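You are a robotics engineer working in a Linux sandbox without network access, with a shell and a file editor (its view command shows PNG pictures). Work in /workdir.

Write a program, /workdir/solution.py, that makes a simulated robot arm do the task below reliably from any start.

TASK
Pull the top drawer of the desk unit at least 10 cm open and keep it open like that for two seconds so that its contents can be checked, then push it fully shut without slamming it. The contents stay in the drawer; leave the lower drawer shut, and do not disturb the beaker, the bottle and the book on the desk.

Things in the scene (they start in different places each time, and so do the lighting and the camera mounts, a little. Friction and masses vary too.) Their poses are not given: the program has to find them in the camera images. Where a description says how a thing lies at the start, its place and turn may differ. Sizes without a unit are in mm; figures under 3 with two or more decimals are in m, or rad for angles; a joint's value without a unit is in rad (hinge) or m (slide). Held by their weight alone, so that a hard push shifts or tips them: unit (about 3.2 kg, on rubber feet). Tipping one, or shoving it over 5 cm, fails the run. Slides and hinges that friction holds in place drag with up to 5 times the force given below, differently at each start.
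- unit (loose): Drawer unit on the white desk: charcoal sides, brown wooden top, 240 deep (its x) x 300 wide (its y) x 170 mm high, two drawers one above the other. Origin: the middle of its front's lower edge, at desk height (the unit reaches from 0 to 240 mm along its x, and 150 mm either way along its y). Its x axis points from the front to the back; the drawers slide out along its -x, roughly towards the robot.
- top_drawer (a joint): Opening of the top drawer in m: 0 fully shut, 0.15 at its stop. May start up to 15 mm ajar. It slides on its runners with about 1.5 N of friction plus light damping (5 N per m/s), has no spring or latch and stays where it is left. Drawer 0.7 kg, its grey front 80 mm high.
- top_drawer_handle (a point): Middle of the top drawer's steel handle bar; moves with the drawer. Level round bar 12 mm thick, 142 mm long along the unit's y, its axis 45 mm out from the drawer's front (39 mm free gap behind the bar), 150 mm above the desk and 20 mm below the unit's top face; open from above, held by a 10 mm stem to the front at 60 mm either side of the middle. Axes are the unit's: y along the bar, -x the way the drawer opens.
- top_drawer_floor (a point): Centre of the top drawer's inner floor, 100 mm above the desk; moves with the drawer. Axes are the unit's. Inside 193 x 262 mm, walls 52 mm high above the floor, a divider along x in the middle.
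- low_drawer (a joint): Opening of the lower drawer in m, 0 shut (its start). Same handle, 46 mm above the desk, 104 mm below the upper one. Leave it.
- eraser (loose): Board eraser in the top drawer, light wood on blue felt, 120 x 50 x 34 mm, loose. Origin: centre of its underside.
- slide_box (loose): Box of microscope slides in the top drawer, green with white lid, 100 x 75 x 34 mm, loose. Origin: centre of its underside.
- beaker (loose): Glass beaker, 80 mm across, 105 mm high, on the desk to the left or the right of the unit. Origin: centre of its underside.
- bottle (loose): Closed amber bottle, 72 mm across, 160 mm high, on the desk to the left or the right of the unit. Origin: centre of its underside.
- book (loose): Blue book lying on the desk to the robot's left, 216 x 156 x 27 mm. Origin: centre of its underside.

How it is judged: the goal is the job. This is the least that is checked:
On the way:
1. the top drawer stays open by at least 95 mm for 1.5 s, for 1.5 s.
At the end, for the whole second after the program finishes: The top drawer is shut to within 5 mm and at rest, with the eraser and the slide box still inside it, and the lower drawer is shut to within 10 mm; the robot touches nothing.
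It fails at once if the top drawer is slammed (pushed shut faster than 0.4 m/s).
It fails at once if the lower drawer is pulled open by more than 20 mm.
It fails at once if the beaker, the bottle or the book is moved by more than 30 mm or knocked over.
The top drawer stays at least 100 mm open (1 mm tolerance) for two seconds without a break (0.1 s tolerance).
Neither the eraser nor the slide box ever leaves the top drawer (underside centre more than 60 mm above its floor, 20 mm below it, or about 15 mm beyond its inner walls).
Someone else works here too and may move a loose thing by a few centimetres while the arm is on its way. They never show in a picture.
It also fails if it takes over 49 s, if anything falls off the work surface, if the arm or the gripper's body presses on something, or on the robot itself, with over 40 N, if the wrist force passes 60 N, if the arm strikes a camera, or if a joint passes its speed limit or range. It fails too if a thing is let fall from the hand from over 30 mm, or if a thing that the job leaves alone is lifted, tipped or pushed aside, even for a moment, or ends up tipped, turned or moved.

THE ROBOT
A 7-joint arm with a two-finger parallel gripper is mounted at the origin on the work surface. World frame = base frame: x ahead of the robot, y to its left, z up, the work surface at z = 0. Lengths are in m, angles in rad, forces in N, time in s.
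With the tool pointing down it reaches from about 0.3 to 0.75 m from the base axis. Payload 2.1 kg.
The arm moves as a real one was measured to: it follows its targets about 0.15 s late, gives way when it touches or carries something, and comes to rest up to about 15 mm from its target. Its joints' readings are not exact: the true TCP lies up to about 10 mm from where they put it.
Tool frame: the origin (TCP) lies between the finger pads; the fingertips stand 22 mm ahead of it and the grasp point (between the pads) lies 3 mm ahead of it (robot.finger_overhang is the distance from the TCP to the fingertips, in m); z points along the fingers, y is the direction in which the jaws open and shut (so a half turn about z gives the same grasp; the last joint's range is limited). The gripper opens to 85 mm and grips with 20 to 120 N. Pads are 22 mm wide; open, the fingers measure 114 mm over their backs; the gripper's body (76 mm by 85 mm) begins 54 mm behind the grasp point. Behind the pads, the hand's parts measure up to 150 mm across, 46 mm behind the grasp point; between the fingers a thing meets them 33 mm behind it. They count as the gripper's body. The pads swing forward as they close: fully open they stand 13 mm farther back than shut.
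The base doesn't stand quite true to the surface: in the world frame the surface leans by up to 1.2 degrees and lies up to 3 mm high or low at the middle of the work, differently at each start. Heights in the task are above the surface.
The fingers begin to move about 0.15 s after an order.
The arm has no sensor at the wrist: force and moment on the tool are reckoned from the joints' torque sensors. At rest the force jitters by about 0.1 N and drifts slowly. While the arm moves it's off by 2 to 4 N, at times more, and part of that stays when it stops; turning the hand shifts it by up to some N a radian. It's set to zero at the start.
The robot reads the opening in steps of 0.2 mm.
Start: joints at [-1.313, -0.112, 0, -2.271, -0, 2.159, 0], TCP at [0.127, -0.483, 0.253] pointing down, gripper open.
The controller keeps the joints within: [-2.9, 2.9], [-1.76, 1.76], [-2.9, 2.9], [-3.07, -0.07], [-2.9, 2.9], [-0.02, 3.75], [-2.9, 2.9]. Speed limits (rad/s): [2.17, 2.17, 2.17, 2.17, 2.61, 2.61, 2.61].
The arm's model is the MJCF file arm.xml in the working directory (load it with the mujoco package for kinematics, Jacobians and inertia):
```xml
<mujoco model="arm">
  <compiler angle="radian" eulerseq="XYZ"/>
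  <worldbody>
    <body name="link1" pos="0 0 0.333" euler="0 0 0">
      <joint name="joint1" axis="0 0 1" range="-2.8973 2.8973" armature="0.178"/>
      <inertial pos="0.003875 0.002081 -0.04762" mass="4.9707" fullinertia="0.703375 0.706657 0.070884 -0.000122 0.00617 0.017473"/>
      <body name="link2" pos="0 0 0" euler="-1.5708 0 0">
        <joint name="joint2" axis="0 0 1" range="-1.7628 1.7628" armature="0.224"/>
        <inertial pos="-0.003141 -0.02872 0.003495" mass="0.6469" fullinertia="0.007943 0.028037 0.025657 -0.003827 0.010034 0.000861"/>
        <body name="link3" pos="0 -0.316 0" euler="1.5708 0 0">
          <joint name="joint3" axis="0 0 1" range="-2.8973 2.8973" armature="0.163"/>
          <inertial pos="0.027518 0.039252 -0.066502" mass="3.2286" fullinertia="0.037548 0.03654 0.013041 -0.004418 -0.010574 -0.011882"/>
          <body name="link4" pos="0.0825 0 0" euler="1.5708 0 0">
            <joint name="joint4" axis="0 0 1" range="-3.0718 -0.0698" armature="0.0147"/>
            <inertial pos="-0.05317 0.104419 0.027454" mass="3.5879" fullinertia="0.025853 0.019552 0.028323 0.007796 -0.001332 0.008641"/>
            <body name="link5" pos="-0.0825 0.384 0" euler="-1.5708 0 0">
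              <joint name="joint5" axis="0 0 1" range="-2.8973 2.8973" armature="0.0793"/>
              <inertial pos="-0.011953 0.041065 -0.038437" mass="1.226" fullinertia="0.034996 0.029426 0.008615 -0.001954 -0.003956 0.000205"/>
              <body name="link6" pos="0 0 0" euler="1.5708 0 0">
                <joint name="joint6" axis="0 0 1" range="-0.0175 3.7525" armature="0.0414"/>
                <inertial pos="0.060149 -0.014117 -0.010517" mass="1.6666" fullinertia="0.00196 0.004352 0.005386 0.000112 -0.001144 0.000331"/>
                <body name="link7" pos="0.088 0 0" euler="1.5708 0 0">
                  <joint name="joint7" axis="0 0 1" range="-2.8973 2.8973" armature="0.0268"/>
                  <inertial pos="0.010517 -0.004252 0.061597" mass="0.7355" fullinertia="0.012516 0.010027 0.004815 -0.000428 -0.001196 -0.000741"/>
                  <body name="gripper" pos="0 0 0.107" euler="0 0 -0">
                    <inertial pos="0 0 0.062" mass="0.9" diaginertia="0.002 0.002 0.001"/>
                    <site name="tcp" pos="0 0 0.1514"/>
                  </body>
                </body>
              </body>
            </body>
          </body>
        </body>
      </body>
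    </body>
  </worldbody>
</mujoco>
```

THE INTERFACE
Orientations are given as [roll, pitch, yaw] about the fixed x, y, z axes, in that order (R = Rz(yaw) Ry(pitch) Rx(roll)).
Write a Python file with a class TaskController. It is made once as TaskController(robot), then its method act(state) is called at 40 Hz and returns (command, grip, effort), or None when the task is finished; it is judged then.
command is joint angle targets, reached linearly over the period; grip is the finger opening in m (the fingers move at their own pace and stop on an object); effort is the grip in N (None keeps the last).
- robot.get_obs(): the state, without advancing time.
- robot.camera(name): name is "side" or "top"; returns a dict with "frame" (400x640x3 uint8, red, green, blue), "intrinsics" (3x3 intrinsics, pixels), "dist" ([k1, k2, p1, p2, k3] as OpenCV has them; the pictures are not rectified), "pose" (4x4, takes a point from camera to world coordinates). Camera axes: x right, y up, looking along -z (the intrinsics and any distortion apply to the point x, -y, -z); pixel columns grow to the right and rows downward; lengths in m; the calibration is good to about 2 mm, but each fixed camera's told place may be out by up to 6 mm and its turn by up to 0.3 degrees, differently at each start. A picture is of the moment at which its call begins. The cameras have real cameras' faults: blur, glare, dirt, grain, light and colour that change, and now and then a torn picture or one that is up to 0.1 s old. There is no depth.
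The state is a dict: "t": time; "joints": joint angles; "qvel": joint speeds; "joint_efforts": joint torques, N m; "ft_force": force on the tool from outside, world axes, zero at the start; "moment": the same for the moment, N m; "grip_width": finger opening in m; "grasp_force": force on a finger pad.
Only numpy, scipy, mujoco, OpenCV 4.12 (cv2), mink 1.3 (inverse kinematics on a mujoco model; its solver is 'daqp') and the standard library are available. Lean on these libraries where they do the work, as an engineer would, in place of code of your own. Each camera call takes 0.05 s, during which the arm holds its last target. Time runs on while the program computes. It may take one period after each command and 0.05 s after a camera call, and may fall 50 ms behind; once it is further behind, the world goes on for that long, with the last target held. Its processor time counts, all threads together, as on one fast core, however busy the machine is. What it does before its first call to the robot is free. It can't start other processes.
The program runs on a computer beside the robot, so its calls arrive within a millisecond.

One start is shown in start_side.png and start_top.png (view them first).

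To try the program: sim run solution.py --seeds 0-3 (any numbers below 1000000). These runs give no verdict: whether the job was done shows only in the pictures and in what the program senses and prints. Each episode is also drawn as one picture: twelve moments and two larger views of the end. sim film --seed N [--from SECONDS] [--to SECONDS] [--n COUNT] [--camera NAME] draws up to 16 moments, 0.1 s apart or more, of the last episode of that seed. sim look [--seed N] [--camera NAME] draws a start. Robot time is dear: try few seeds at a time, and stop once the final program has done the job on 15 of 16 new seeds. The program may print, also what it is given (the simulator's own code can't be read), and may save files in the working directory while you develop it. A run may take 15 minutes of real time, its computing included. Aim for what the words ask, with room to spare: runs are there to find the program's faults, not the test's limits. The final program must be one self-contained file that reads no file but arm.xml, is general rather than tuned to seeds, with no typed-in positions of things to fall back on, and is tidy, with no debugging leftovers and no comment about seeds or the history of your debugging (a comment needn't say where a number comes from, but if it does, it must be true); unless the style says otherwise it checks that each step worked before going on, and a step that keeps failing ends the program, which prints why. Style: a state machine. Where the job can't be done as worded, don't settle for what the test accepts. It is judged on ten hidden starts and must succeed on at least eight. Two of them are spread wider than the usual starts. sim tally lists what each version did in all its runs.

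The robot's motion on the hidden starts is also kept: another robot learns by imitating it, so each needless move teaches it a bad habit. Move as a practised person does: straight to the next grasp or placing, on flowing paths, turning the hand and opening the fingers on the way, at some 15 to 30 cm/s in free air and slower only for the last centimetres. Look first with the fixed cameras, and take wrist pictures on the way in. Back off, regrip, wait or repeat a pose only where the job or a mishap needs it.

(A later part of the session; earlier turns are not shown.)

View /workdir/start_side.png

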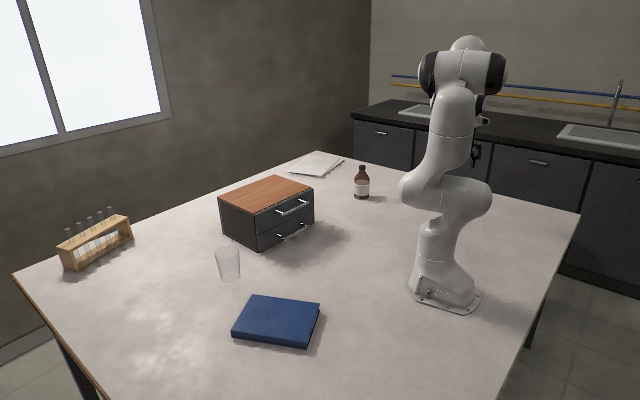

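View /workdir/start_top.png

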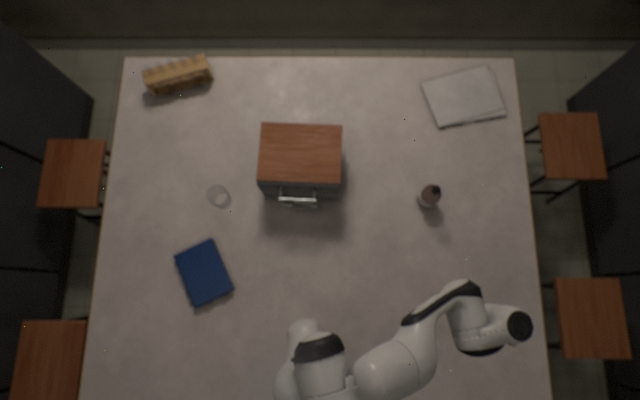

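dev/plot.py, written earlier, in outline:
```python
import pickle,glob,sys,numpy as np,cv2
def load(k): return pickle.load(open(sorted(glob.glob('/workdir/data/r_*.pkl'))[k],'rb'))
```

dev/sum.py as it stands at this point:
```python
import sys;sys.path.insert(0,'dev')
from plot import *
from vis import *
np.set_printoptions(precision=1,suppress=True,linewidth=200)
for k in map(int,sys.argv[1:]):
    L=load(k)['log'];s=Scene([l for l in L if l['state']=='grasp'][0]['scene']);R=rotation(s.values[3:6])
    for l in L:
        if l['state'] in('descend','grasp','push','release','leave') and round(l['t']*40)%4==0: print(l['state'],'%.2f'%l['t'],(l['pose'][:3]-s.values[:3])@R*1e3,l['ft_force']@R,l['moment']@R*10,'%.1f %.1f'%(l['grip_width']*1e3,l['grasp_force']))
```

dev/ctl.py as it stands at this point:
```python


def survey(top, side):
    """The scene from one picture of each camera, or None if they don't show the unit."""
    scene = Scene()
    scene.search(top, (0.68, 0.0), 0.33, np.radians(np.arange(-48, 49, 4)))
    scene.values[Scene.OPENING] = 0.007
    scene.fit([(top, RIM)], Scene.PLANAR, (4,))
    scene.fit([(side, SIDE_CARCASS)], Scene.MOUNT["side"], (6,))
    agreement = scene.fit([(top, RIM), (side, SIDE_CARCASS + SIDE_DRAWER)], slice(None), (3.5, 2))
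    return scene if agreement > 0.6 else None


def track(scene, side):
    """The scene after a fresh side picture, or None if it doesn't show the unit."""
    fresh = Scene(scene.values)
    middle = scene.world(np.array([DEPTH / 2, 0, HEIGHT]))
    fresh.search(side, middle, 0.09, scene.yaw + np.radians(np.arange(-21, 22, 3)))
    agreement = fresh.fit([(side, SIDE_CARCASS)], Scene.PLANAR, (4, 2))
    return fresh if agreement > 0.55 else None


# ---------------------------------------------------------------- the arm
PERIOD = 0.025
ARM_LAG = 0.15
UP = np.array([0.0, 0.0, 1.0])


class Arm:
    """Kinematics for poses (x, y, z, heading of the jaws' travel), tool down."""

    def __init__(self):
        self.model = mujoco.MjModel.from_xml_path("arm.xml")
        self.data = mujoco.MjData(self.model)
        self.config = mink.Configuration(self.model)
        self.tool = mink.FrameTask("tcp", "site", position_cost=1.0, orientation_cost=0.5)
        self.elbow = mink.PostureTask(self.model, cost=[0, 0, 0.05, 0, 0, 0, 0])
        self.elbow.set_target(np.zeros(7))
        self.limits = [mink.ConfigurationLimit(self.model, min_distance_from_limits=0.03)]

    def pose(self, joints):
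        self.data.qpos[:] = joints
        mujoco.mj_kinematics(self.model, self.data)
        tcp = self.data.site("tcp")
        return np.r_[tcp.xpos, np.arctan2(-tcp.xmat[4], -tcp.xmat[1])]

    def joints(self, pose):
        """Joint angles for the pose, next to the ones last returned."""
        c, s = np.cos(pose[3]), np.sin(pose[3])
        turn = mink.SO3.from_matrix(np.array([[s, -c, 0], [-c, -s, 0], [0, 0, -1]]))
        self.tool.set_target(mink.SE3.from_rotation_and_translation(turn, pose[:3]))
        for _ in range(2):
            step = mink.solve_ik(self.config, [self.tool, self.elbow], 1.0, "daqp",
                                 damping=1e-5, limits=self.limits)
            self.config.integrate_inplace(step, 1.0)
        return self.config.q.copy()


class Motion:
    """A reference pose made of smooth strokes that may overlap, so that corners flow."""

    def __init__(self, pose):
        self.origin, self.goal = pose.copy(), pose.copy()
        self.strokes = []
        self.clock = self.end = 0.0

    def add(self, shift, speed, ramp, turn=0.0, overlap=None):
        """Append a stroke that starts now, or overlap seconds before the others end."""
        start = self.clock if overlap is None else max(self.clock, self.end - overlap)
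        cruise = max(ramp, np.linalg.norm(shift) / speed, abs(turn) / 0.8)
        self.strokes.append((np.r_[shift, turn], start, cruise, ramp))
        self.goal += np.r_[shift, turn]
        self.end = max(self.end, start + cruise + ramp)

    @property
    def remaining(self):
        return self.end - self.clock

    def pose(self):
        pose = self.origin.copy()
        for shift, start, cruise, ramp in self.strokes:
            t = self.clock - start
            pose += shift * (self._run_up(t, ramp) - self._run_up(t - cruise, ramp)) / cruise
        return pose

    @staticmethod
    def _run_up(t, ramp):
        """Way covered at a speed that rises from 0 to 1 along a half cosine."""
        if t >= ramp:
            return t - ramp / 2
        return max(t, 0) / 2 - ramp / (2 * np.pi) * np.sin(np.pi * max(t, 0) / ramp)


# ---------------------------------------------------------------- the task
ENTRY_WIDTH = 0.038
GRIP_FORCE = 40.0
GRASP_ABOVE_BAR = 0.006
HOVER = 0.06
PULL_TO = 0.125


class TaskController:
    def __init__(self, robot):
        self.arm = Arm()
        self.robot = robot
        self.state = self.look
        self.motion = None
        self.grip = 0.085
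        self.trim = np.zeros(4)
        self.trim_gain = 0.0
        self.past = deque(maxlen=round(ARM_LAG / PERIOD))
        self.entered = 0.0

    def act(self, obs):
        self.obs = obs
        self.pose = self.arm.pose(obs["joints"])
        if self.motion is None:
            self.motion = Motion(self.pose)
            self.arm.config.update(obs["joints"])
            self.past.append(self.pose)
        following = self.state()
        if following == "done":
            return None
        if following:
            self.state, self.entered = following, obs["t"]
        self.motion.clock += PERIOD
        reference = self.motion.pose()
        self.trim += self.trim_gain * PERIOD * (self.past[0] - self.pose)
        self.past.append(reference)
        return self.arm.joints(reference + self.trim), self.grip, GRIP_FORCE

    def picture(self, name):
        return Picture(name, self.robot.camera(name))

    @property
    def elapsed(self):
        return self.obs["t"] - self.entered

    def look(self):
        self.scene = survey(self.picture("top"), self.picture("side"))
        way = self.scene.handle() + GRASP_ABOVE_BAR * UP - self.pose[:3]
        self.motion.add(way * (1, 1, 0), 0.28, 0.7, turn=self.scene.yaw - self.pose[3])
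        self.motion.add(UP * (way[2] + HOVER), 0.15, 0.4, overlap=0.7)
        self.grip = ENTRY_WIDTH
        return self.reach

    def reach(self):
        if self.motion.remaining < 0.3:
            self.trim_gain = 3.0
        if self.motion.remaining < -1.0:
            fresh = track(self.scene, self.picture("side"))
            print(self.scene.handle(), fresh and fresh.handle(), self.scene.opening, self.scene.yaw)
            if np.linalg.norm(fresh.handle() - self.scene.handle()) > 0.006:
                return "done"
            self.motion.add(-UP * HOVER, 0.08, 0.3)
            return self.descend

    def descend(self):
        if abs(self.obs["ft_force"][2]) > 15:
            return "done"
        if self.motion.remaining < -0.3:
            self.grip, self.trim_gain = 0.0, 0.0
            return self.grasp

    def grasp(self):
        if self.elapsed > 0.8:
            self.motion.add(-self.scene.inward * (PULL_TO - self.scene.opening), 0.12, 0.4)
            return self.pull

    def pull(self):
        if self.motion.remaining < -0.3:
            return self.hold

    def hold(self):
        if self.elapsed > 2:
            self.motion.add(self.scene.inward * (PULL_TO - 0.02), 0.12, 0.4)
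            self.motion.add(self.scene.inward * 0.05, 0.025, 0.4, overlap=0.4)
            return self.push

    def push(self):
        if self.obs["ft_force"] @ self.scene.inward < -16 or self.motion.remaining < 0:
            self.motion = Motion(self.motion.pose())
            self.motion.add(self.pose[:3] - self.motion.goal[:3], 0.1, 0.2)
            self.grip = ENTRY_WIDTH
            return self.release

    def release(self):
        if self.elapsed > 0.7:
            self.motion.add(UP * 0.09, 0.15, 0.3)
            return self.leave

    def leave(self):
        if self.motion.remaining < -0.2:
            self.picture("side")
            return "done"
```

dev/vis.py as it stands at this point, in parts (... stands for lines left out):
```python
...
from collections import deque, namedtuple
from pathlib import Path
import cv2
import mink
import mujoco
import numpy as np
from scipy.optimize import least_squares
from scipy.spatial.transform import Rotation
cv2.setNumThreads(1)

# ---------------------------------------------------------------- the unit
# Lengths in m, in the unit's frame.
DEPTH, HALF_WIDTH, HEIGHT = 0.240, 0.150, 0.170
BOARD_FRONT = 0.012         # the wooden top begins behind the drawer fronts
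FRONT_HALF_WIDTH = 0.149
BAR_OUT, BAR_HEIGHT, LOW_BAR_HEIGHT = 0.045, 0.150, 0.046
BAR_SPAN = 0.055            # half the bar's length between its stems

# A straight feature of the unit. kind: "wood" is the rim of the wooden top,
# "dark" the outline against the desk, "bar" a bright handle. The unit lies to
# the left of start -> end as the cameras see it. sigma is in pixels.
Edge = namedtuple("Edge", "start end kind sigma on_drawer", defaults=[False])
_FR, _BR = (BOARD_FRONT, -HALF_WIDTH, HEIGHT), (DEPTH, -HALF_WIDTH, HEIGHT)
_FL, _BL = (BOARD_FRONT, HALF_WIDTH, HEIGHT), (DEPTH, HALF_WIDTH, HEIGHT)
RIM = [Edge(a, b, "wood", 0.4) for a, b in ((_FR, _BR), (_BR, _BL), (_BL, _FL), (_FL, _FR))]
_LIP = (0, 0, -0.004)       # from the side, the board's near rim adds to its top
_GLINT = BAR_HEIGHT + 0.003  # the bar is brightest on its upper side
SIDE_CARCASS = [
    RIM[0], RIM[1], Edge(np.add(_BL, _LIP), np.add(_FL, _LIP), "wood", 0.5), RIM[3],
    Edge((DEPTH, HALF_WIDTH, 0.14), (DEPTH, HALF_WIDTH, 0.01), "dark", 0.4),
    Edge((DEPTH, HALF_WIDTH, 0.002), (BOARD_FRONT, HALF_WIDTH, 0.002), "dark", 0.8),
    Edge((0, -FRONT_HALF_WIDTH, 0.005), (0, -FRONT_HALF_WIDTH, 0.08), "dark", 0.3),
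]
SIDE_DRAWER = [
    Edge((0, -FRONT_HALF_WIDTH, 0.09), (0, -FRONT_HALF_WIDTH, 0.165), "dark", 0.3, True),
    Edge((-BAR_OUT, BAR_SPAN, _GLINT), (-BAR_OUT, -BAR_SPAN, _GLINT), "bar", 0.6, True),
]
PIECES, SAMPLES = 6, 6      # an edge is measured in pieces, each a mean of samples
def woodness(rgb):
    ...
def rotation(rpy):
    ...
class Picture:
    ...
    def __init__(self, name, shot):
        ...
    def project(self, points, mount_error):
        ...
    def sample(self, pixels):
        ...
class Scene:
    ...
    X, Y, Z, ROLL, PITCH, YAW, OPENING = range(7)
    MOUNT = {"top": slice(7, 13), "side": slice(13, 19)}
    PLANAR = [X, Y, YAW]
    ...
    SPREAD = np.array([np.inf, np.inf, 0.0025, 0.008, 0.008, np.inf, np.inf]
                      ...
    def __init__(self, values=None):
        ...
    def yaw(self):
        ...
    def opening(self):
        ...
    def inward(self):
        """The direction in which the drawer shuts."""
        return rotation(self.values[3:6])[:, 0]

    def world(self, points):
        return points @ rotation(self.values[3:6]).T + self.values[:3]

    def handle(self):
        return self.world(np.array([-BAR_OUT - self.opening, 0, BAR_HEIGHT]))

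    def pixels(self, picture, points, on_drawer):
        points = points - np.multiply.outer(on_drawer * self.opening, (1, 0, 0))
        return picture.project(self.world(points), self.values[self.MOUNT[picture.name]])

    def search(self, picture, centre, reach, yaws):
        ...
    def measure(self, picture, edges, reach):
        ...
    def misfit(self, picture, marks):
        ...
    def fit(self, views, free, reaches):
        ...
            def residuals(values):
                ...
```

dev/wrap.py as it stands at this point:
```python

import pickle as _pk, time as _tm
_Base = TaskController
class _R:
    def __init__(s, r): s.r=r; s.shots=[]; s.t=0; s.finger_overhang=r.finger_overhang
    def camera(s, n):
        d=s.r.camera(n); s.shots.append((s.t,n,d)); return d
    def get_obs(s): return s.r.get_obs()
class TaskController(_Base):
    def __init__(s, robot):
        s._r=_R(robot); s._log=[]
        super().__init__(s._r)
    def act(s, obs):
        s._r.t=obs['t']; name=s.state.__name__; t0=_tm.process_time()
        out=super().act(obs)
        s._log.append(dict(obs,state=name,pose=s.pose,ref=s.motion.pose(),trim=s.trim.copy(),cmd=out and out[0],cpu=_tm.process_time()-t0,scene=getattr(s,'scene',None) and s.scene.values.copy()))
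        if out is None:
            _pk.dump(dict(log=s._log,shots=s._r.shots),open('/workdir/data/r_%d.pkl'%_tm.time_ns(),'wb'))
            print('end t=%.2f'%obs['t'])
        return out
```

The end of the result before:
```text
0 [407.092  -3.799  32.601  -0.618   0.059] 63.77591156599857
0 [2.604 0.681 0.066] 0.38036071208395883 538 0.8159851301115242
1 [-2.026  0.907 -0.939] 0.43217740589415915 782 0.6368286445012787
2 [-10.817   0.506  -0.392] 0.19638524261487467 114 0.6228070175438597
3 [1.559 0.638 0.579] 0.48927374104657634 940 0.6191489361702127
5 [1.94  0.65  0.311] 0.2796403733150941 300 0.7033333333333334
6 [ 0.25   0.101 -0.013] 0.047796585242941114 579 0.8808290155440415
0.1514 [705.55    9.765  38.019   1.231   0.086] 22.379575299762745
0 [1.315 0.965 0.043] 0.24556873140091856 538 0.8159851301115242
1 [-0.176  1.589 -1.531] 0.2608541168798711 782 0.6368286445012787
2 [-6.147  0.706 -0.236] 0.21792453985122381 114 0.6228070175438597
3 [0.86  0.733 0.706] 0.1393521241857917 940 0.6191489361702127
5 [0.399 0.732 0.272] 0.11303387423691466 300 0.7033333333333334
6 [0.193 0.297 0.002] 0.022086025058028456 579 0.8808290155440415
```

```bash
cd /workdir; cat > dev/ctl.py <<'E'


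def survey(top, side):
    """The scene from one picture of each camera, or None if they don't agree on a unit."""
    scene = Scene()
    scene.search(top, *WORK_AREA, np.radians(np.arange(-48, 49, 4)))
    scene.values[Scene.OPENING] = MAX_AJAR / 2
    scene.fit([(top, RIM)], Scene.PLANAR, (4,))
    scene.fit([(side, SIDE_CARCASS)], Scene.MOUNT["side"], (6,))
    agreement = scene.fit([(top, RIM), (side, SIDE_CARCASS + SIDE_DRAWER)], slice(None), (3.5, 2))
    plausible = (abs(scene.values / Scene.SPREAD) < 4).all()
    return scene if agreement > 0.6 and plausible else None


def track(scene, side):
    """The scene with the unit placed anew by a side picture, or None if it isn't seen."""
    fresh = Scene(scene.values)
    middle = scene.world(np.array([DEPTH / 2, 0, HEIGHT]))
    fresh.search(side, middle, 0.09, scene.yaw + np.radians(np.arange(-21, 22, 3)))
    agreement = fresh.fit([(side, SIDE_CARCASS)], Scene.PLANAR, (4, 2))
    return fresh if agreement > 0.55 else None


def read_opening(scene, side):
    """The top drawer's opening, sought near the scene's value; None if it isn't seen."""
    fresh = Scene(scene.values)
    agreement = fresh.fit([(side, SIDE_DRAWER)], [Scene.OPENING], (4, 2))
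    return fresh.opening if agreement > 0.45 else None


# ---------------------------------------------------------------- the arm
PERIOD = 0.025
ARM_LAG = 0.15
UP = np.array([0.0, 0.0, 1.0])


class Arm:
    """Joint targets for poses (x, y, z, heading of the jaws' travel), tool pointing down."""

    # The arm acts as springs at its joints and flange, working against these torques.
    JOINT_STIFFNESS = np.diag([40.0, 30, 50, 25, 35, 25, 10])
    FLANGE_STIFFNESS = np.diag([700.0] * 3 + [10] * 3)
    FRICTION = np.array([0.95, 1.55, 0, 0.73, 0, 0.73, 0.3])
    LOAD = np.array([0, -1.5, 0, 0.7, 0, 0.27, 0])

    def __init__(self):
        self.model = mujoco.MjModel.from_xml_path("arm.xml")
        self.data = mujoco.MjData(self.model)
        self.config = mink.Configuration(self.model)
        self.tool = mink.FrameTask("tcp", "site", position_cost=1.0, orientation_cost=0.5)
        self.elbow = mink.PostureTask(self.model, cost=[0, 0, 0.05, 0, 0, 0, 0])
        self.elbow.set_target(np.zeros(7))
        self.limits = [mink.ConfigurationLimit(self.model, min_distance_from_limits=0.04)]
        self.torque = np.zeros(7)

    def pose(self, joints):
        self.data.qpos[:] = joints
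        mujoco.mj_kinematics(self.model, self.data)
        tcp = self.data.site("tcp")
        return np.r_[tcp.xpos, np.arctan2(-tcp.xmat[4], -tcp.xmat[1])]

    def target(self, pose, velocity):
        """Joint angles of the pose, led by as much as it takes to overcome friction."""
        c, s = np.cos(pose[3]), np.sin(pose[3])
        turn = mink.SO3.from_matrix(np.array([[s, -c, 0], [-c, -s, 0], [0, 0, -1]]))
        self.tool.set_target(mink.SE3.from_rotation_and_translation(turn, pose[:3]))
        for _ in range(2):
            step = mink.solve_ik(self.config, [self.tool, self.elbow], 1.0, "daqp",
                                 damping=1e-5, limits=self.limits)
            self.config.integrate_inplace(step, 1.0)

        J = np.zeros((6, 7))
        mujoco.mj_jacBody(self.model, self.config.data, J[:3], J[3:], self.model.body("gripper").id)
        rates = np.linalg.lstsq(np.delete(J, 2, axis=1), np.r_[velocity[:3], 0, 0, velocity[3]])[0]
        wanted = self.LOAD + self.FRICTION * np.tanh(np.insert(rates, 2, 0) / 0.02)
        self.torque += 0.5 * (wanted - self.torque)
        lead = np.linalg.solve(self.JOINT_STIFFNESS + J.T @ self.FLANGE_STIFFNESS @ J, self.torque)
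        return np.clip(self.config.q + lead, *(self.model.jnt_range + (0.02, -0.02)).T)


class Motion:
    """A reference pose made of smooth strokes that may overlap, so that corners flow."""

    TURN_SPEED = 0.8

    def __init__(self, pose):
        self.origin, self.goal = pose.copy(), pose.copy()
        self.strokes = []
        self.clock = self.end = 0.0

    def add(self, shift, speed, ramp, turn=0.0, overlap=np.inf):
        """Append a stroke, starting at most overlap seconds before the others end."""
        start = max(self.clock, self.end - overlap)
        cruise = max(ramp, np.linalg.norm(shift) / speed, abs(turn) / self.TURN_SPEED)
        self.strokes.append((np.r_[shift, turn], start, cruise, ramp))
        self.goal += np.r_[shift, turn]
        self.end = max(self.end, start + cruise + ramp)

    @property
    def remaining(self):
        """Time until the reference comes to rest; negative once it has."""
        return self.end - self.clock

    def pose(self, ahead=0.0):
        pose = self.origin.copy()
        for shift, start, cruise, ramp in self.strokes:
            t = self.clock + ahead - start
            pose += shift * (self._run_up(t, ramp) - self._run_up(t - cruise, ramp)) / cruise
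        return pose

    @staticmethod
    def _run_up(t, ramp):
        """Way covered at a speed that rises from 0 to 1 along a half cosine."""
        if t >= ramp:
            return t - ramp / 2
        t = max(t, 0.0)
        return t / 2 - ramp / (2 * np.pi) * np.sin(np.pi * t / ramp)


# ---------------------------------------------------------------- the task
ENTRY_WIDTH = 0.036         # centres the far finger in the gap behind the bar
RELEASE_WIDTH = 0.032
GRIP_FORCE = 40.0
GRASP_HEIGHT = 0.010        # TCP above the bar; only the fingers' slim ends fit in the gap
HOVER = 0.06                # above the grasp, with the fingertips clear of the unit's top
AIM_ERROR = 0.015           # the most that closing the jaws can shift the drawer
PULL_TO, OPEN_ENOUGH = 0.117, 0.105
HOLD_TIME = 2.1
SHUT_ENOUGH = 0.004
TRAVEL_SPEED, SLIDE_SPEED, CREEP_SPEED = 0.28, 0.14, 0.025
TOUCH_FORCE, JAM_FORCE = 6.0, 25.0
TRIM_GAIN = 2.5             # 1/s, of the integrator that removes the tracking error
MAX_MISHAPS, MAX_BLIND_LOOKS, DEADLINE = 4, 8, 45.0


class TaskController:
    """look > reach > descend > grasp > pull > hold > push > release > rise > inspect.

    A state is a method that runs once a period and returns the next state when it
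    is over; its start_ method sets it going. A mishap lets go, rises and inspects,
    and the job goes on from there.
    """

    def __init__(self, robot):
        self.robot = robot
        self.arm = Arm()
        self.state, self.entered = self.look, 0.0
        self.obs = self.motion = self.scene = None
        self.history = deque(maxlen=7)      # recent TCP positions
        self.force = np.zeros(3)            # smoothed
        self.grip = 0.085
        self.trim = np.zeros(4)
        self.trimmed = np.zeros((4, 4))     # projects onto the directions being trimmed
        self.yielding = False
        self.aim = np.zeros(3)              # correction learnt from failed grasps, unit's axes
        self.shown = False                  # the drawer has been held open
        self.mishaps = self.blind_looks = self.blocks = 0
        self.failure = None

    def act(self, obs):
        self.sense(obs)
        if obs["t"] > DEADLINE and not self.failure:
            self.failure = "out of time"
            following = self.start_release()
        else:
            following = self.state()
        if following:
            self.state, self.entered = following, obs["t"]
        if self.state == self.finished:
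            return self.finished()
        return self.command(), self.grip, GRIP_FORCE

    def sense(self, obs):
        self.pose = self.arm.pose(obs["joints"])
        if self.obs is None:
            self.motion = Motion(self.pose)
            self.arm.config.update(obs["joints"])
        else:
            self.motion.clock += min(obs["t"] - self.obs["t"], 4 * PERIOD)
        self.obs = obs
        self.history.append(self.pose[:3])
        self.force += 0.6 * (obs["ft_force"] - self.force)

    def command(self):
        if self.yielding:
            self.trim *= 0.7
        else:
            error = self.motion.pose(-ARM_LAG) - self.pose
            self.trim = np.clip(self.trim + TRIM_GAIN * PERIOD * self.trimmed @ error, -0.02, 0.02)
        reference = self.motion.pose(PERIOD)
        velocity = (self.motion.pose(2 * PERIOD) - reference) / PERIOD
        return self.arm.target(reference + self.trim, velocity)

    # ------------------------------------------------------------ helpers
    @property
    def elapsed(self):
        return self.obs["t"] - self.entered

    @property
    def holding_bar(self):
        return 0.008 < self.obs["grip_width"] < 0.015 and self.obs["grasp_force"] > GRIP_FORCE / 3

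    @property
    def opening(self):
        """The least the drawer can be open while the hand holds it."""
        return (self.shut_mark - self.pose[:3]) @ self.scene.inward

    def grasp_point(self):
        return self.scene.handle(self.aim + GRASP_HEIGHT * UP)

    def picture(self, name):
        return Picture(name, self.robot.camera(name))

    def trim_along(self, directions):
        """Remove the tracking error along these orthonormal directions in pose space."""
        directions = np.reshape(directions, (-1, 4))
        self.trimmed, self.yielding = directions.T @ directions, False

    def relax(self):
        """Stop where the hand is and let the load on it fade."""
        self.trim += self.motion.pose() - self.pose
        self.motion, self.yielding = Motion(self.pose), True

    def follow_unit(self):
        """Look whether the unit has moved. If two pictures say so, adopt it and return the shift."""
        first = track(self.scene, self.picture("side"))
        if first is None or first.same_place(self.scene):
            return None
        second = track(self.scene, self.picture("side"))
        if second is None or not second.same_place(first):
            return None
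        shift = second.handle() - self.scene.handle()
        self.scene = second
        return shift

    def head_for_hover(self):
        """Add the strokes that end above the handle, coming down only at the end."""
        way = self.grasp_point() + HOVER * UP - self.motion.goal[:3]
        ramp = 0.7 if np.linalg.norm(way) > 0.1 else 0.35
        self.motion.add(way * (1, 1, 0), TRAVEL_SPEED, ramp, turn=self.scene.yaw - self.motion.goal[3])
        if abs(way[2]) > 0.002:
            self.motion.add(way * UP, 0.1, 0.4, overlap=0.8)

    def mishap(self, what):
        self.mishaps += 1
        print(f"{self.obs['t']:.1f} s: {what}")
        if self.mishaps > MAX_MISHAPS:
            self.failure = f"too many mishaps, the last: {what}"

    def abandon(self, what):
        self.mishap(what)
        return self.start_release()

    def look_again(self, what):
        self.blind_looks += 1
        if self.blind_looks > MAX_BLIND_LOOKS:
            self.failure = f"the cameras don't show {what}"
            return self.finished
        return None

    def slide_trouble(self):
        """The state to go on with if the hand lost the drawer or jammed it, else None."""
        if not self.holding_bar:
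            self.aim[2] -= 0.004
            what = "the handle slipped out"
        elif np.linalg.norm(self.force) > JAM_FORCE:
            what = "the drawer jammed"
        else:
            return None
        self.scene.values[Scene.OPENING] = max(self.opening + MAX_AJAR / 2, 0.0)
        return self.abandon(what)

    # ------------------------------------------------------------ states
    def look(self):
        self.scene = survey(self.picture("top"), self.picture("side"))
        return self.start_reach() if self.scene else self.look_again("the drawer unit")

    def start_reach(self):
        self.head_for_hover()
        self.grip = ENTRY_WIDTH
        self.blind_looks = 0
        self.glanced = self.motion.remaining < 1.5
        return self.reach

    def reach(self):
        """Travel to the handle, checking twice on the way that the unit is still there."""
        if not self.glanced and self.motion.remaining < 1.1:
            self.glanced = True
            if self.follow_unit() is not None:
                self.head_for_hover()
        elif self.motion.remaining < 0.35:
            self.trim_along(np.eye(4))
            if self.follow_unit() is None:
                return self.start_descend()
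            self.head_for_hover()
        return None

    def start_descend(self):
        self.motion.add(-HOVER * UP, 0.08, 0.35)
        self.free_force = self.force[2]
        return self.descend

    def descend(self):
        """Lower the fingers to either side of the bar."""
        height = (self.pose[:3] - self.grasp_point())[2]
        if height > HOVER - 0.015:
            self.free_force += 0.2 * (self.force[2] - self.free_force)
        if self.force[2] - self.free_force > TOUCH_FORCE:
            if height > 0.008:
                return self.blocked(height)
            # This low, it is the finger's shoulder on the drawer's front: deep enough.
            self.relax()
            return self.start_grasp()
        if self.motion.remaining < -0.05:
            return self.start_grasp()
        return None

    def blocked(self, height):
        """A fingertip has landed on something: high up it is the unit, lower down the bar."""
        if self.follow_unit() is None:
            self.blocks += 1
            if self.blocks == 1:
                self.aim[0] = -0.011 if height > 0.022 else 0.011
            else:
                self.aim[0] *= -1 if self.blocks % 2 == 0 else -1.7
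        return self.abandon("the fingers were blocked above the handle")

    def start_grasp(self):
        self.grip = 0.0
        self.glanced = False
        return self.grasp

    def grasp(self):
        if self.elapsed > ARM_LAG and not self.glanced:
            self.glanced = True
            self.trimmed = np.zeros((4, 4))
            if self.follow_unit() is not None:
                return self.abandon("the unit moved under the hand")
        if self.holding_bar:
            surely_open = max(self.scene.opening - AIM_ERROR, 0.0)
            self.shut_mark = self.pose[:3] + surely_open * self.scene.inward
            return self.start_push() if self.shown else self.start_pull()
        if self.elapsed > 1.0:
            self.aim[2] -= 0.007
            return self.abandon("the jaws missed the handle")
        return None

    def start_pull(self):
        self.trim_along(np.r_[self.scene.inward, 0])
        self.motion.add((self.opening - PULL_TO) * self.scene.inward, SLIDE_SPEED, 0.4)
        return self.pull

    def pull(self):
        trouble = self.slide_trouble()
        if trouble or self.motion.remaining > -ARM_LAG:
            return trouble
        self.relax()
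        shift = self.follow_unit()
        if shift is not None:
            self.shut_mark = self.shut_mark + shift
        if self.opening >= OPEN_ENOUGH:
            return self.hold
        self.mishap("the drawer isn't far enough open")
        return self.start_release() if self.failure else self.start_pull()

    def hold(self):
        trouble = self.slide_trouble()
        if trouble or self.elapsed < HOLD_TIME:
            return trouble
        self.shown = True
        return self.start_push()

    def start_push(self):
        """Briskly to where the drawer might first be shut, then creeping until it stops."""
        inward = self.scene.inward
        self.trim_along(np.r_[inward, 0])
        self.motion.add(max(self.opening - 0.008, 0.0) * inward, SLIDE_SPEED, 0.4)
        self.motion.add((0.008 + MAX_AJAR + AIM_ERROR + 0.005) * inward, CREEP_SPEED, 0.4, overlap=0.4)
        return self.push

    def push(self):
        trouble = self.slide_trouble()
        if trouble or self.opening > 0.004:
            return trouble
        self.trim_along([])
        stalled = self.elapsed > 0.8 and (self.history[-1] - self.history[0]) @ self.scene.inward < 0.0006
        if stalled or self.motion.remaining < 0:
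            self.scene.values[Scene.OPENING] = 0.0
            return self.start_release()
        return None

    def start_release(self):
        self.relax()
        return self.release

    def release(self):
        if self.elapsed > 0.05:
            self.grip = max(self.grip, RELEASE_WIDTH)
        if self.obs["grip_width"] < RELEASE_WIDTH - 0.008 and self.elapsed < 1.0:
            return None
        self.trim_along(np.eye(4))
        self.motion.add(max(self.grasp_point()[2] + HOVER + 0.01 - self.pose[2], 0.0) * UP, 0.16, 0.35)
        return self.rise

    def rise(self):
        if self.motion.remaining > -ARM_LAG:
            return None
        self.trim_along([])
        return self.finished if self.failure else self.inspect

    def inspect(self):
        """With the hand clear, see how the drawer stands; finish or go back to it."""
        side = self.picture("side")
        scene = track(self.scene, side)
        opening = scene and read_opening(scene, side)
        if opening is None:
            return self.look_again("the drawer")
        if self.shown and opening < SHUT_ENOUGH:
            return self.finished
        if self.shown and self.scene.opening == 0:
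            self.mishap(f"the drawer is still {1000 * opening:.0f} mm open")
        self.scene = scene
        self.scene.values[Scene.OPENING] = opening
        return self.finished if self.failure else self.start_reach()

    def finished(self):
        print(f"Stopped: {self.failure}." if self.failure else "Done: the drawer was held open and is shut.")
E
python - <<'E'
s=open('/workdir/dev/vis.py').read()
s=s.replace('''    def handle(self):
        return self.world(np.array([-BAR_OUT - self.opening, 0, BAR_HEIGHT]))
''','''    def handle(self, offset=0.0):
        return self.world(np.array([-BAR_OUT - self.opening, 0, BAR_HEIGHT]) + offset)

    def same_place(self, other):
        shift = self.values[self.PLANAR] - other.values[self.PLANAR]
        return np.hypot(*shift[:2]) < 0.005 and abs(shift[2]) < 0.03
''').replace('''BAR_OUT, BAR_HEIGHT, LOW_BAR_HEIGHT = 0.045, 0.150, 0.046''','BAR_OUT, BAR_HEIGHT = 0.045, 0.150').replace('''between its stems
''','''between its stems
MAX_AJAR = 0.015
WORK_AREA = (0.68, 0.0), 0.33   # middle and half width of the square searched for the unit
''')
open('/workdir/dev/vis.py','w').write(s)
E
cat > dev/probe.py <<'E'

_T0 = TaskController
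class TaskController(_T0):
    def inspect(self):
        n=super().inspect()
        if n==self.finished:
            self.gen=self.script(); return self.run
        return n
    def run(self):
        return next(self.gen, self.finished)
    def script(self):
        self.grip=0.0; self.trim_along(np.eye(4))
        self.motion.add(self.scene.world(np.array([.03,0,.215]))-self.motion.goal[:3],.2,.3)
        while self.motion.remaining>-.2: yield
        self.trim_along(np.eye(4)[:2]); self.motion.add(-UP*.045,.03,.2); f0=self.force[2]
        while self.motion.remaining>0 and self.force[2]-f0<5: yield
        print('ZERR (reading at touch - expected) %.1f  scene z %.1f'%(1e3*(self.pose[2]-self.scene.world(np.array([.03,0,.192]))[2]),1e3*self.scene.values[2]))
E
cat > dev/sum.py <<'E'
import sys;sys.path.insert(0,'dev')
from plot import *
exec(open('dev/vis.py').read()+open('dev/ctl.py').read())
np.set_printoptions(precision=1,suppress=True,linewidth=220)
for k in map(int,sys.argv[1:]):
    D=load(k);L=D['log'];S=lambda n:[l for l in L if l['state']==n]
    if not S('push'): print(k,'no push');continue
    s=Scene(S('pull')[-1]['scene']);R=rotation(s.values[3:6]);loc=lambda l:(l['pose'][:3]-s.values[:3])@R*1e3
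    de=np.array([loc(l)-[-45-s.opening*1e3,0,160] for l in S('descend')]);de=de[de[:,2]<35]
    shut=loc(S('push')[-1])[0];pf=np.array([l['ft_force']@R for l in S('push')+S('release')])
    h=[l for l in S('hold')];op=[shut-loc(l)[0] for l in L if l['state'] in('pull','hold','push')];tt=[l['t'] for l in L if l['state'] in('pull','hold','push')];tt=np.array(tt)[np.array(op)>100]
    t,n,sh=D['shots'][-1];p=Picture(n,sh);e=Scene(L[-1]['scene']);e.values[6]=0;f=track(e,p);o=f and read_opening(f,p)
    mv=(Scene(S('reach')[0]['scene']).values-s.values)[[0,1,5]]*[1e3,1e3,57.3]
    gl=[l for l in L if l['state'] in('reach','descend','grasp','rise')]
    print(k,'h',s.handle()*1e3,'yaw %.0f ajar %.1f | entry dx %.1f..%.1f z %.1f| xerr %.1f | open %.0f for %.1fs | Fpush %.1f Fdesc %.1f | end open %s unit shift'%(s.yaw*57.3,s.opening*1e3,de[:,0].min(),de[:,0].max(),loc(S('pull')[0])[2]-160,shut+45,shut-loc(h[-1])[0],np.ptp(tt),pf[:,0].min(),max(l['ft_force'][2] for l in S('descend')+S('grasp')),o and round(o*1e3,1)),f and (f.values-s.values)[[0,1,5]]*[1e3,1e3,57.3],'moved',mv,'cpu %.0f'%(1e3*max(l['cpu'] for l in L[1:])),'T %.1f'%L[-1]['t'])
E
cat dev/vis.py dev/ctl.py dev/probe.py dev/wrap.py > dev/run.py; sim run dev/run.py --seeds 0-3; python dev/plot.py -4 -3;python dev/sum.py -4 -3 -2 -1
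```

View /workdir/pics/p.png

```text
seed 0: ran (13.87 s)
  peaks (forces smoothed over 0.04 s; joint_speed as a share of its limit): {'wrist_N': 11.25, 'joint_speed': 0.35}
  printed:
    ZERR (reading at touch - expected) 11.0  scene z -2.9
    Done: the drawer was held open and is shut.
    end t=12.57
seed 1: ran (14.22 s)
  peaks (forces smoothed over 0.04 s; joint_speed as a share of its limit): {'wrist_N': 8.41, 'joint_speed': 0.34}
  printed:
    ZERR (reading at touch - expected) 7.1  scene z -5.2
    Done: the drawer was held open and is shut.
    end t=12.93
seed 2: ran (14.05 s)
  peaks (forces smoothed over 0.04 s; joint_speed as a share of its limit): {'wrist_N': 8.27, 'joint_speed': 0.37}
  printed:
    ZERR (reading at touch - expected) 7.2  scene z -2.2
    Done: the drawer was held open and is shut.
    end t=12.75
seed 3: ran (13.7 s)
  peaks (forces smoothed over 0.04 s; joint_speed as a share of its limit): {'wrist_N': 7.89, 'joint_speed': 0.37}
  printed:
    ZERR (reading at touch - expected) 3.9  scene z -1.6
    Done: the drawer was held open and is shut.
    end t=12.40
seed 0 drawn, picture: /workdir/pics/film_23_0.png
seed 1 drawn, picture: /workdir/pics/film_23_1.png
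seed 2 drawn, picture: /workdir/pics/film_23_2.png
seed 3 drawn, picture: /workdir/pics/film_23_3.png
4 run
-4 h [594.6  39.3 147.1] yaw -20 ajar 4.0 | entry dx 0.3..1.9 z 0.4| xerr 2.6 | open 129 for 3.1s | Fpush -8.6 Fdesc 0.9 | end open -0.2 unit shift [ 1.8 -1.1 -0. ] moved [0. 0. 0.] cpu 25 T 12.6
-3 h [452.8 -48.  147.7] yaw 3 ajar 9.7 | entry dx -0.8..1.1 z 0.5| xerr 2.4 | open 134 for 3.2s | Fpush -8.5 Fdesc 1.9 | end open 1.0 unit shift [ 0.2  1.2 -0.5] moved [0. 0. 0.] cpu 26 T 12.4
-2 h [499.6  50.3 147.6] yaw -17 ajar 14.5 | entry dx 0.0..2.2 z 0.2| xerr -3.7 | open 134 for 3.2s | Fpush -8.9 Fdesc 5.1 | end open 1.4 unit shift [ 1.2 -0.4 -0.2] moved [0. 0. 0.] cpu 24 T 12.8
-1 h [584.8  28.3 145. ] yaw 18 ajar 8.7 | entry dx -0.6..0.5 z 0.6| xerr 5.2 | open 137 for 3.2s | Fpush -8.9 Fdesc 1.7 | end open -0.7 unit shift [ 1.8 -1.2  0.2] moved [0. 0. 0.] cpu 24 T 12.9
```

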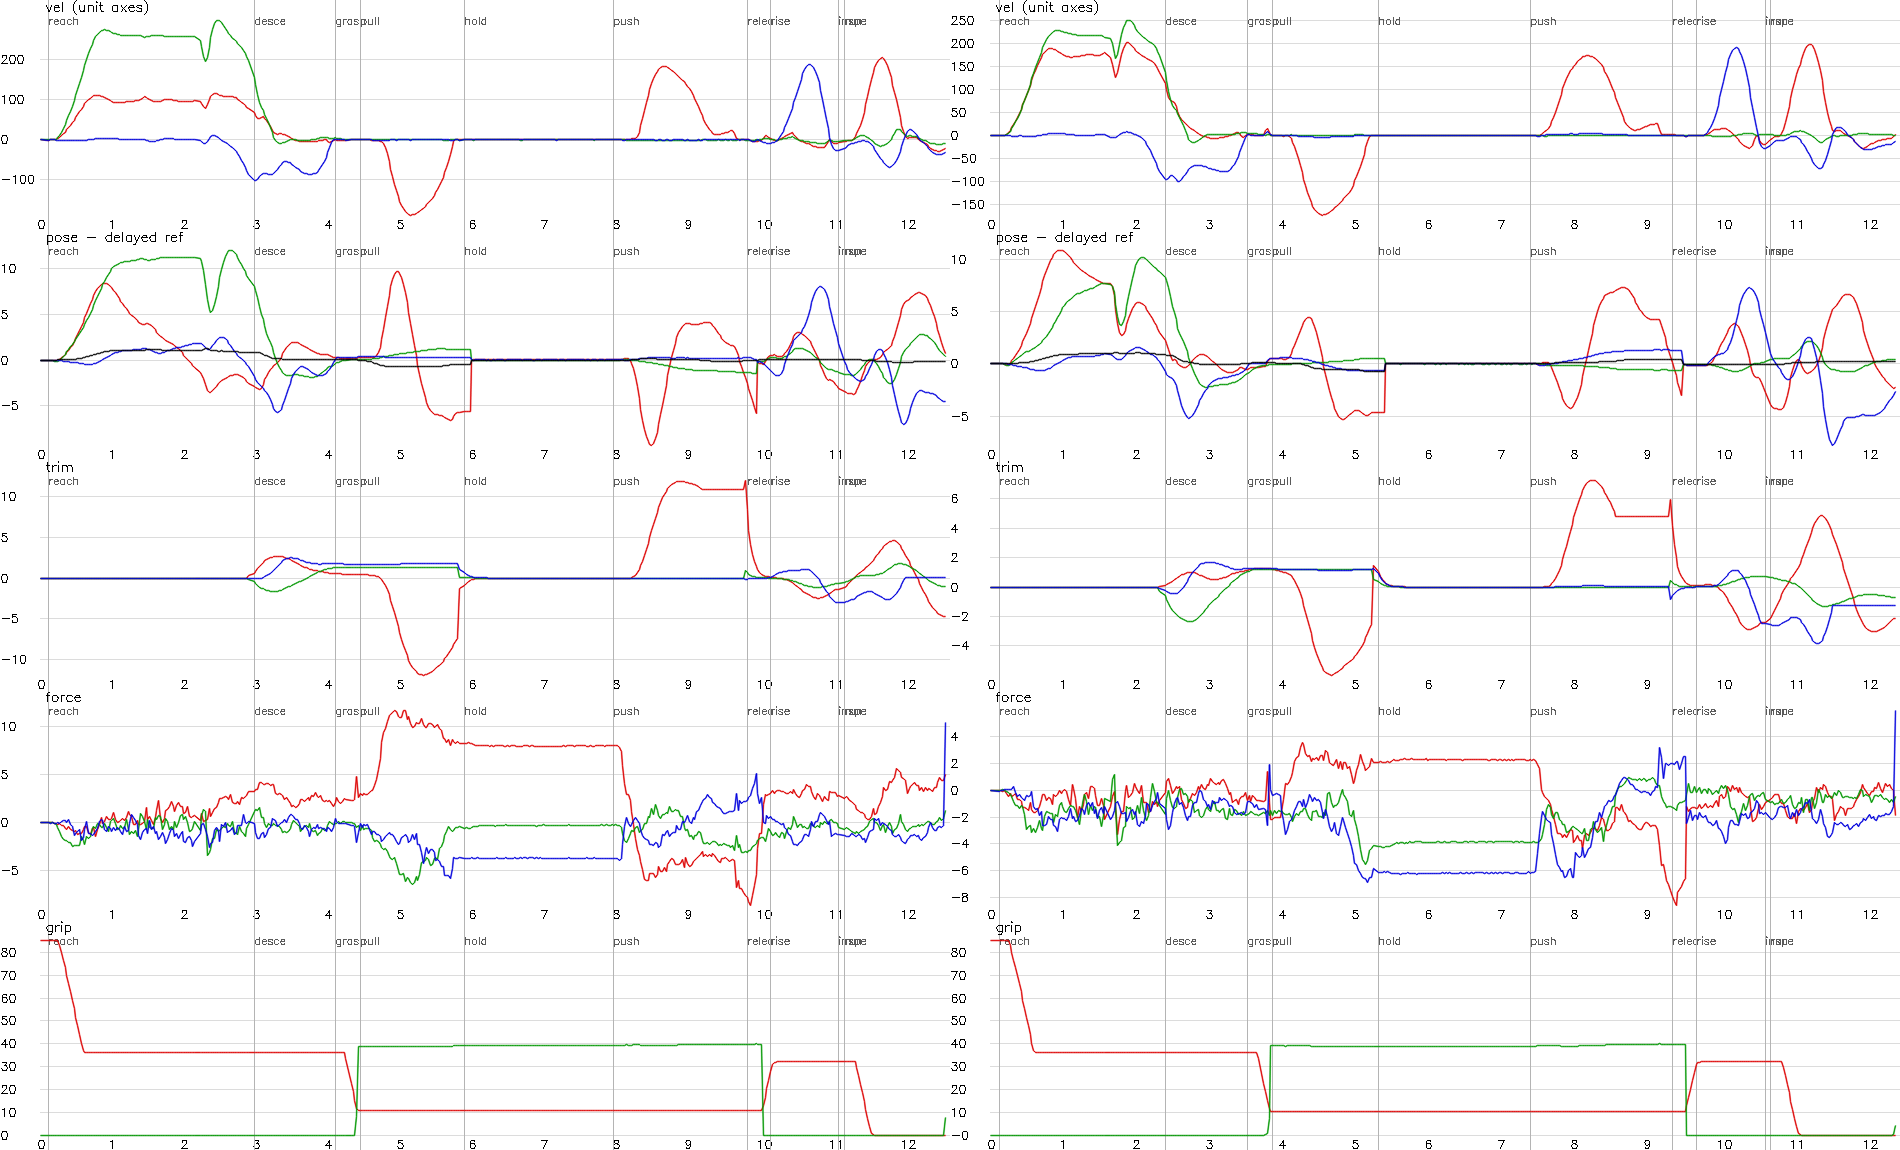

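```bash
cd /workdir; python - <<'E'
s=open('dev/ctl.py').read()
def rep(a,b):
    global s
    assert s.count(a)==1,a
    s=s.replace(a,b)
rep('ARM_LAG = 0.15','ARM_LAG = 0.14')
rep('PULL_TO, OPEN_ENOUGH = 0.117, 0.105','PULL_TO, OPEN_ENOUGH = 0.114, 0.105')
rep('GRASP_HEIGHT = 0.010 ','GRASP_HEIGHT = 0.014 ')
rep('''        self.glanced = self.motion.remaining < 1.5
''','')
rep('''        """Travel to the handle, checking twice on the way that the unit is still there."""
        if not self.glanced and self.motion.remaining < 1.1:
            self.glanced = True
            if self.follow_unit() is not None:
                self.head_for_hover()
        elif self.motion.remaining < 0.35:
''','''        """Travel to the handle, checking on the way in that the unit is still there."""
        if self.motion.remaining < 0.35:
''')
rep('''        self.free_force = self.force[2]
''','''        self.free_force = self.force.copy()
''')
rep("self.free_force += 0.2 * (self.force[2] - self.free_force)","self.free_force += 0.2 * (self.force - self.free_force)")
rep("if self.force[2] - self.free_force > TOUCH_FORCE","if self.force[2] - self.free_force[2] > TOUCH_FORCE")
rep('''    def follow_unit(self):''','''    def give_way(self):
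        """Let the runners guide the hand: yield to forces across the slide."""
        load = self.force - self.free_force
        load -= (load @ self.scene.inward) * self.scene.inward
        self.trim[:3] += GIVE * PERIOD * (load - np.clip(load, -1.5, 1.5))

    def follow_unit(self):''')
rep('''    def pull(self):
''','''    def pull(self):
        self.give_way()
''')
rep('''    def push(self):
''','''    def push(self):
        self.give_way()
''')
rep('MAX_MISHAPS, MAX','GIVE = 0.004                # m/s per N\nMAX_MISHAPS, MAX')
open('dev/ctl.py','w').write(s)
s=open('dev/wrap.py').read()
rep("print('end t=%.2f'%obs['t'])","print('end t=%.2f'%obs['t'], s.scene and (s.scene.handle()*1e3).round())")
open('dev/wrap.py','w').write(s)
E
cat dev/vis.py dev/ctl.py dev/probe.py dev/wrap.py > dev/run.py; sim run dev/run.py --seeds 4-11 | grep -v drawn; python dev/plot.py -2 -1;python dev/sum.py $(seq -8 -1)
```

View /workdir/pics/p.png

```text
seed 4: ran (14.02 s)
  peaks (forces smoothed over 0.04 s; joint_speed as a share of its limit): {'wrist_N': 10.46, 'joint_speed': 0.36}
  printed:
    ZERR (reading at touch - expected) 9.7  scene z -4.1
    Done: the drawer was held open and is shut.
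    end t=12.72 [563. 119. 146.]
seed 5: ran (14.1 s)
  peaks (forces smoothed over 0.04 s; joint_speed as a share of its limit): {'wrist_N': 8.46, 'joint_speed': 0.34}
  printed:
    ZERR (reading at touch - expected) 7.3  scene z -2.8
    Done: the drawer was held open and is shut.
    end t=12.80 [589.  24. 147.]
seed 6: ran (13.55 s)
  peaks (forces smoothed over 0.04 s; joint_speed as a share of its limit): {'wrist_N': 11.24, 'joint_speed': 0.32}
  printed:
    ZERR (reading at touch - expected) 7.4  scene z -2.3
    Done: the drawer was held open and is shut.
    end t=12.25 [549. -66. 148.]
seed 7: ran (13.97 s)
  peaks (forces smoothed over 0.04 s; joint_speed as a share of its limit): {'wrist_N': 8.43, 'joint_speed': 0.36}
  printed:
    ZERR (reading at touch - expected) 10.5  scene z -1.2
    Done: the drawer was held open and is shut.
    end t=12.68 [598.  65. 148.]
seed 8: ran (13.47 s)
  peaks (forces smoothed over 0.04 s; joint_speed as a share of its limit): {'wrist_N': 5.76, 'joint_speed': 0.33}
  printed:
    ZERR (reading at touch - expected) 6.8  scene z -3.3
    Done: the drawer was held open and is shut.
    end t=12.18 [513.  43. 147.]
seed 9: ran (13.77 s)
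  peaks (forces smoothed over 0.04 s; joint_speed as a share of its limit): {'wrist_N': 8.64, 'joint_speed': 0.35}
  printed:
    ZERR (reading at touch - expected) 7.5  scene z -5.5
    Done: the drawer was held open and is shut.
    end t=12.47 [586. -44. 145.]
seed 10: ran (13.3 s)
  peaks (forces smoothed over 0.04 s; joint_speed as a share of its limit): {'wrist_N': 10.22, 'joint_speed': 0.34}
  printed:
    ZERR (reading at touch - expected) 8.3  scene z -4.2
    Done: the drawer was held open and is shut.
    end t=12.00 [ 532. -138.  146.]
seed 11: ran (13.62 s)
  peaks (forces smoothed over 0.04 s; joint_speed as a share of its limit): {'wrist_N': 8.73, 'joint_speed': 0.35}
  printed:
    ZERR (reading at touch - expected) 6.6  scene z -4.0
    Done: the drawer was held open and is shut.
    end t=12.32 [561. -40. 145.]
8 run
-8 h [557.2 120.2 146. ] yaw -17 ajar 5.9 | entry dx 0.3..2.2 z 3.9| xerr 5.0 | open 130 for 3.1s | Fpush -10.4 Fdesc 2.8 | end open -0.5 unit shift [ 2.1 -2.1  0.2] moved [0. 0. 0.] cpu 25 T 12.7
-7 h [579.   25.7 146.4] yaw -9 ajar 10.0 | entry dx 0.2..2.0 z 4.0| xerr 7.2 | open 139 for 3.2s | Fpush -6.2 Fdesc 1.9 | end open -1.1 unit shift [ 3.3 -1.3 -0.3] moved [0. 0. 0.] cpu 26 T 12.8
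-6 h [542.3 -65.4 147.6] yaw -5 ajar 6.8 | entry dx -0.3..1.0 z 3.9| xerr 3.4 | open 134 for 3.2s | Fpush -11.3 Fdesc 1.6 | end open -0.3 unit shift [ 1.4 -0.7 -0.1] moved [0. 0. 0.] cpu 25 T 12.2
-5 h [590.3  66.6 148.4] yaw -11 ajar 7.9 | entry dx 0.2..2.2 z 3.9| xerr 1.2 | open 130 for 3.1s | Fpush -9.6 Fdesc 1.1 | end open 1.1 unit shift [ 1.3 -0.2 -0.3] moved [0. 0. 0.] cpu 25 T 12.7
-4 h [511.5  42.6 147. ] yaw 12 ajar 2.1 | entry dx -0.6..0.5 z 3.8| xerr 3.5 | open 128 for 3.1s | Fpush -4.5 Fdesc 3.0 | end open -1.0 unit shift [0.  0.1 0.1] moved [0. 0. 0.] cpu 25 T 12.2
-3 h [573.4 -46.4 144.8] yaw 11 ajar 12.9 | entry dx -0.6..0.6 z 3.8| xerr -2.9 | open 132 for 3.2s | Fpush -9.4 Fdesc 3.2 | end open -0.2 unit shift [ 1.2 -1.   0.2] moved [0. 0. 0.] cpu 26 T 12.5
-2 h [554.9 -38.1 145.3] yaw -19 ajar 6.2 | entry dx 0.2..2.0 z 3.7| xerr 2.9 | open 130 for 3.1s | Fpush -10.3 Fdesc 4.3 | end open -1.2 unit shift [ 2.  -0.4 -0.4] moved [0. 0. 0.] cpu 26 T 12.3
-1 h [ 527.8 -136.8  146.3] yaw -14 ajar 3.9 | entry dx 5.2..6.3 z 3.9| xerr 7.8 | open 129 for 3.1s | Fpush -11.7 Fdesc 2.4 | end open -0.6 unit shift [ 6.6 -0.1 -1.2] moved [ 5.5 -0.4 -0.9] cpu 47 T 12.0
```

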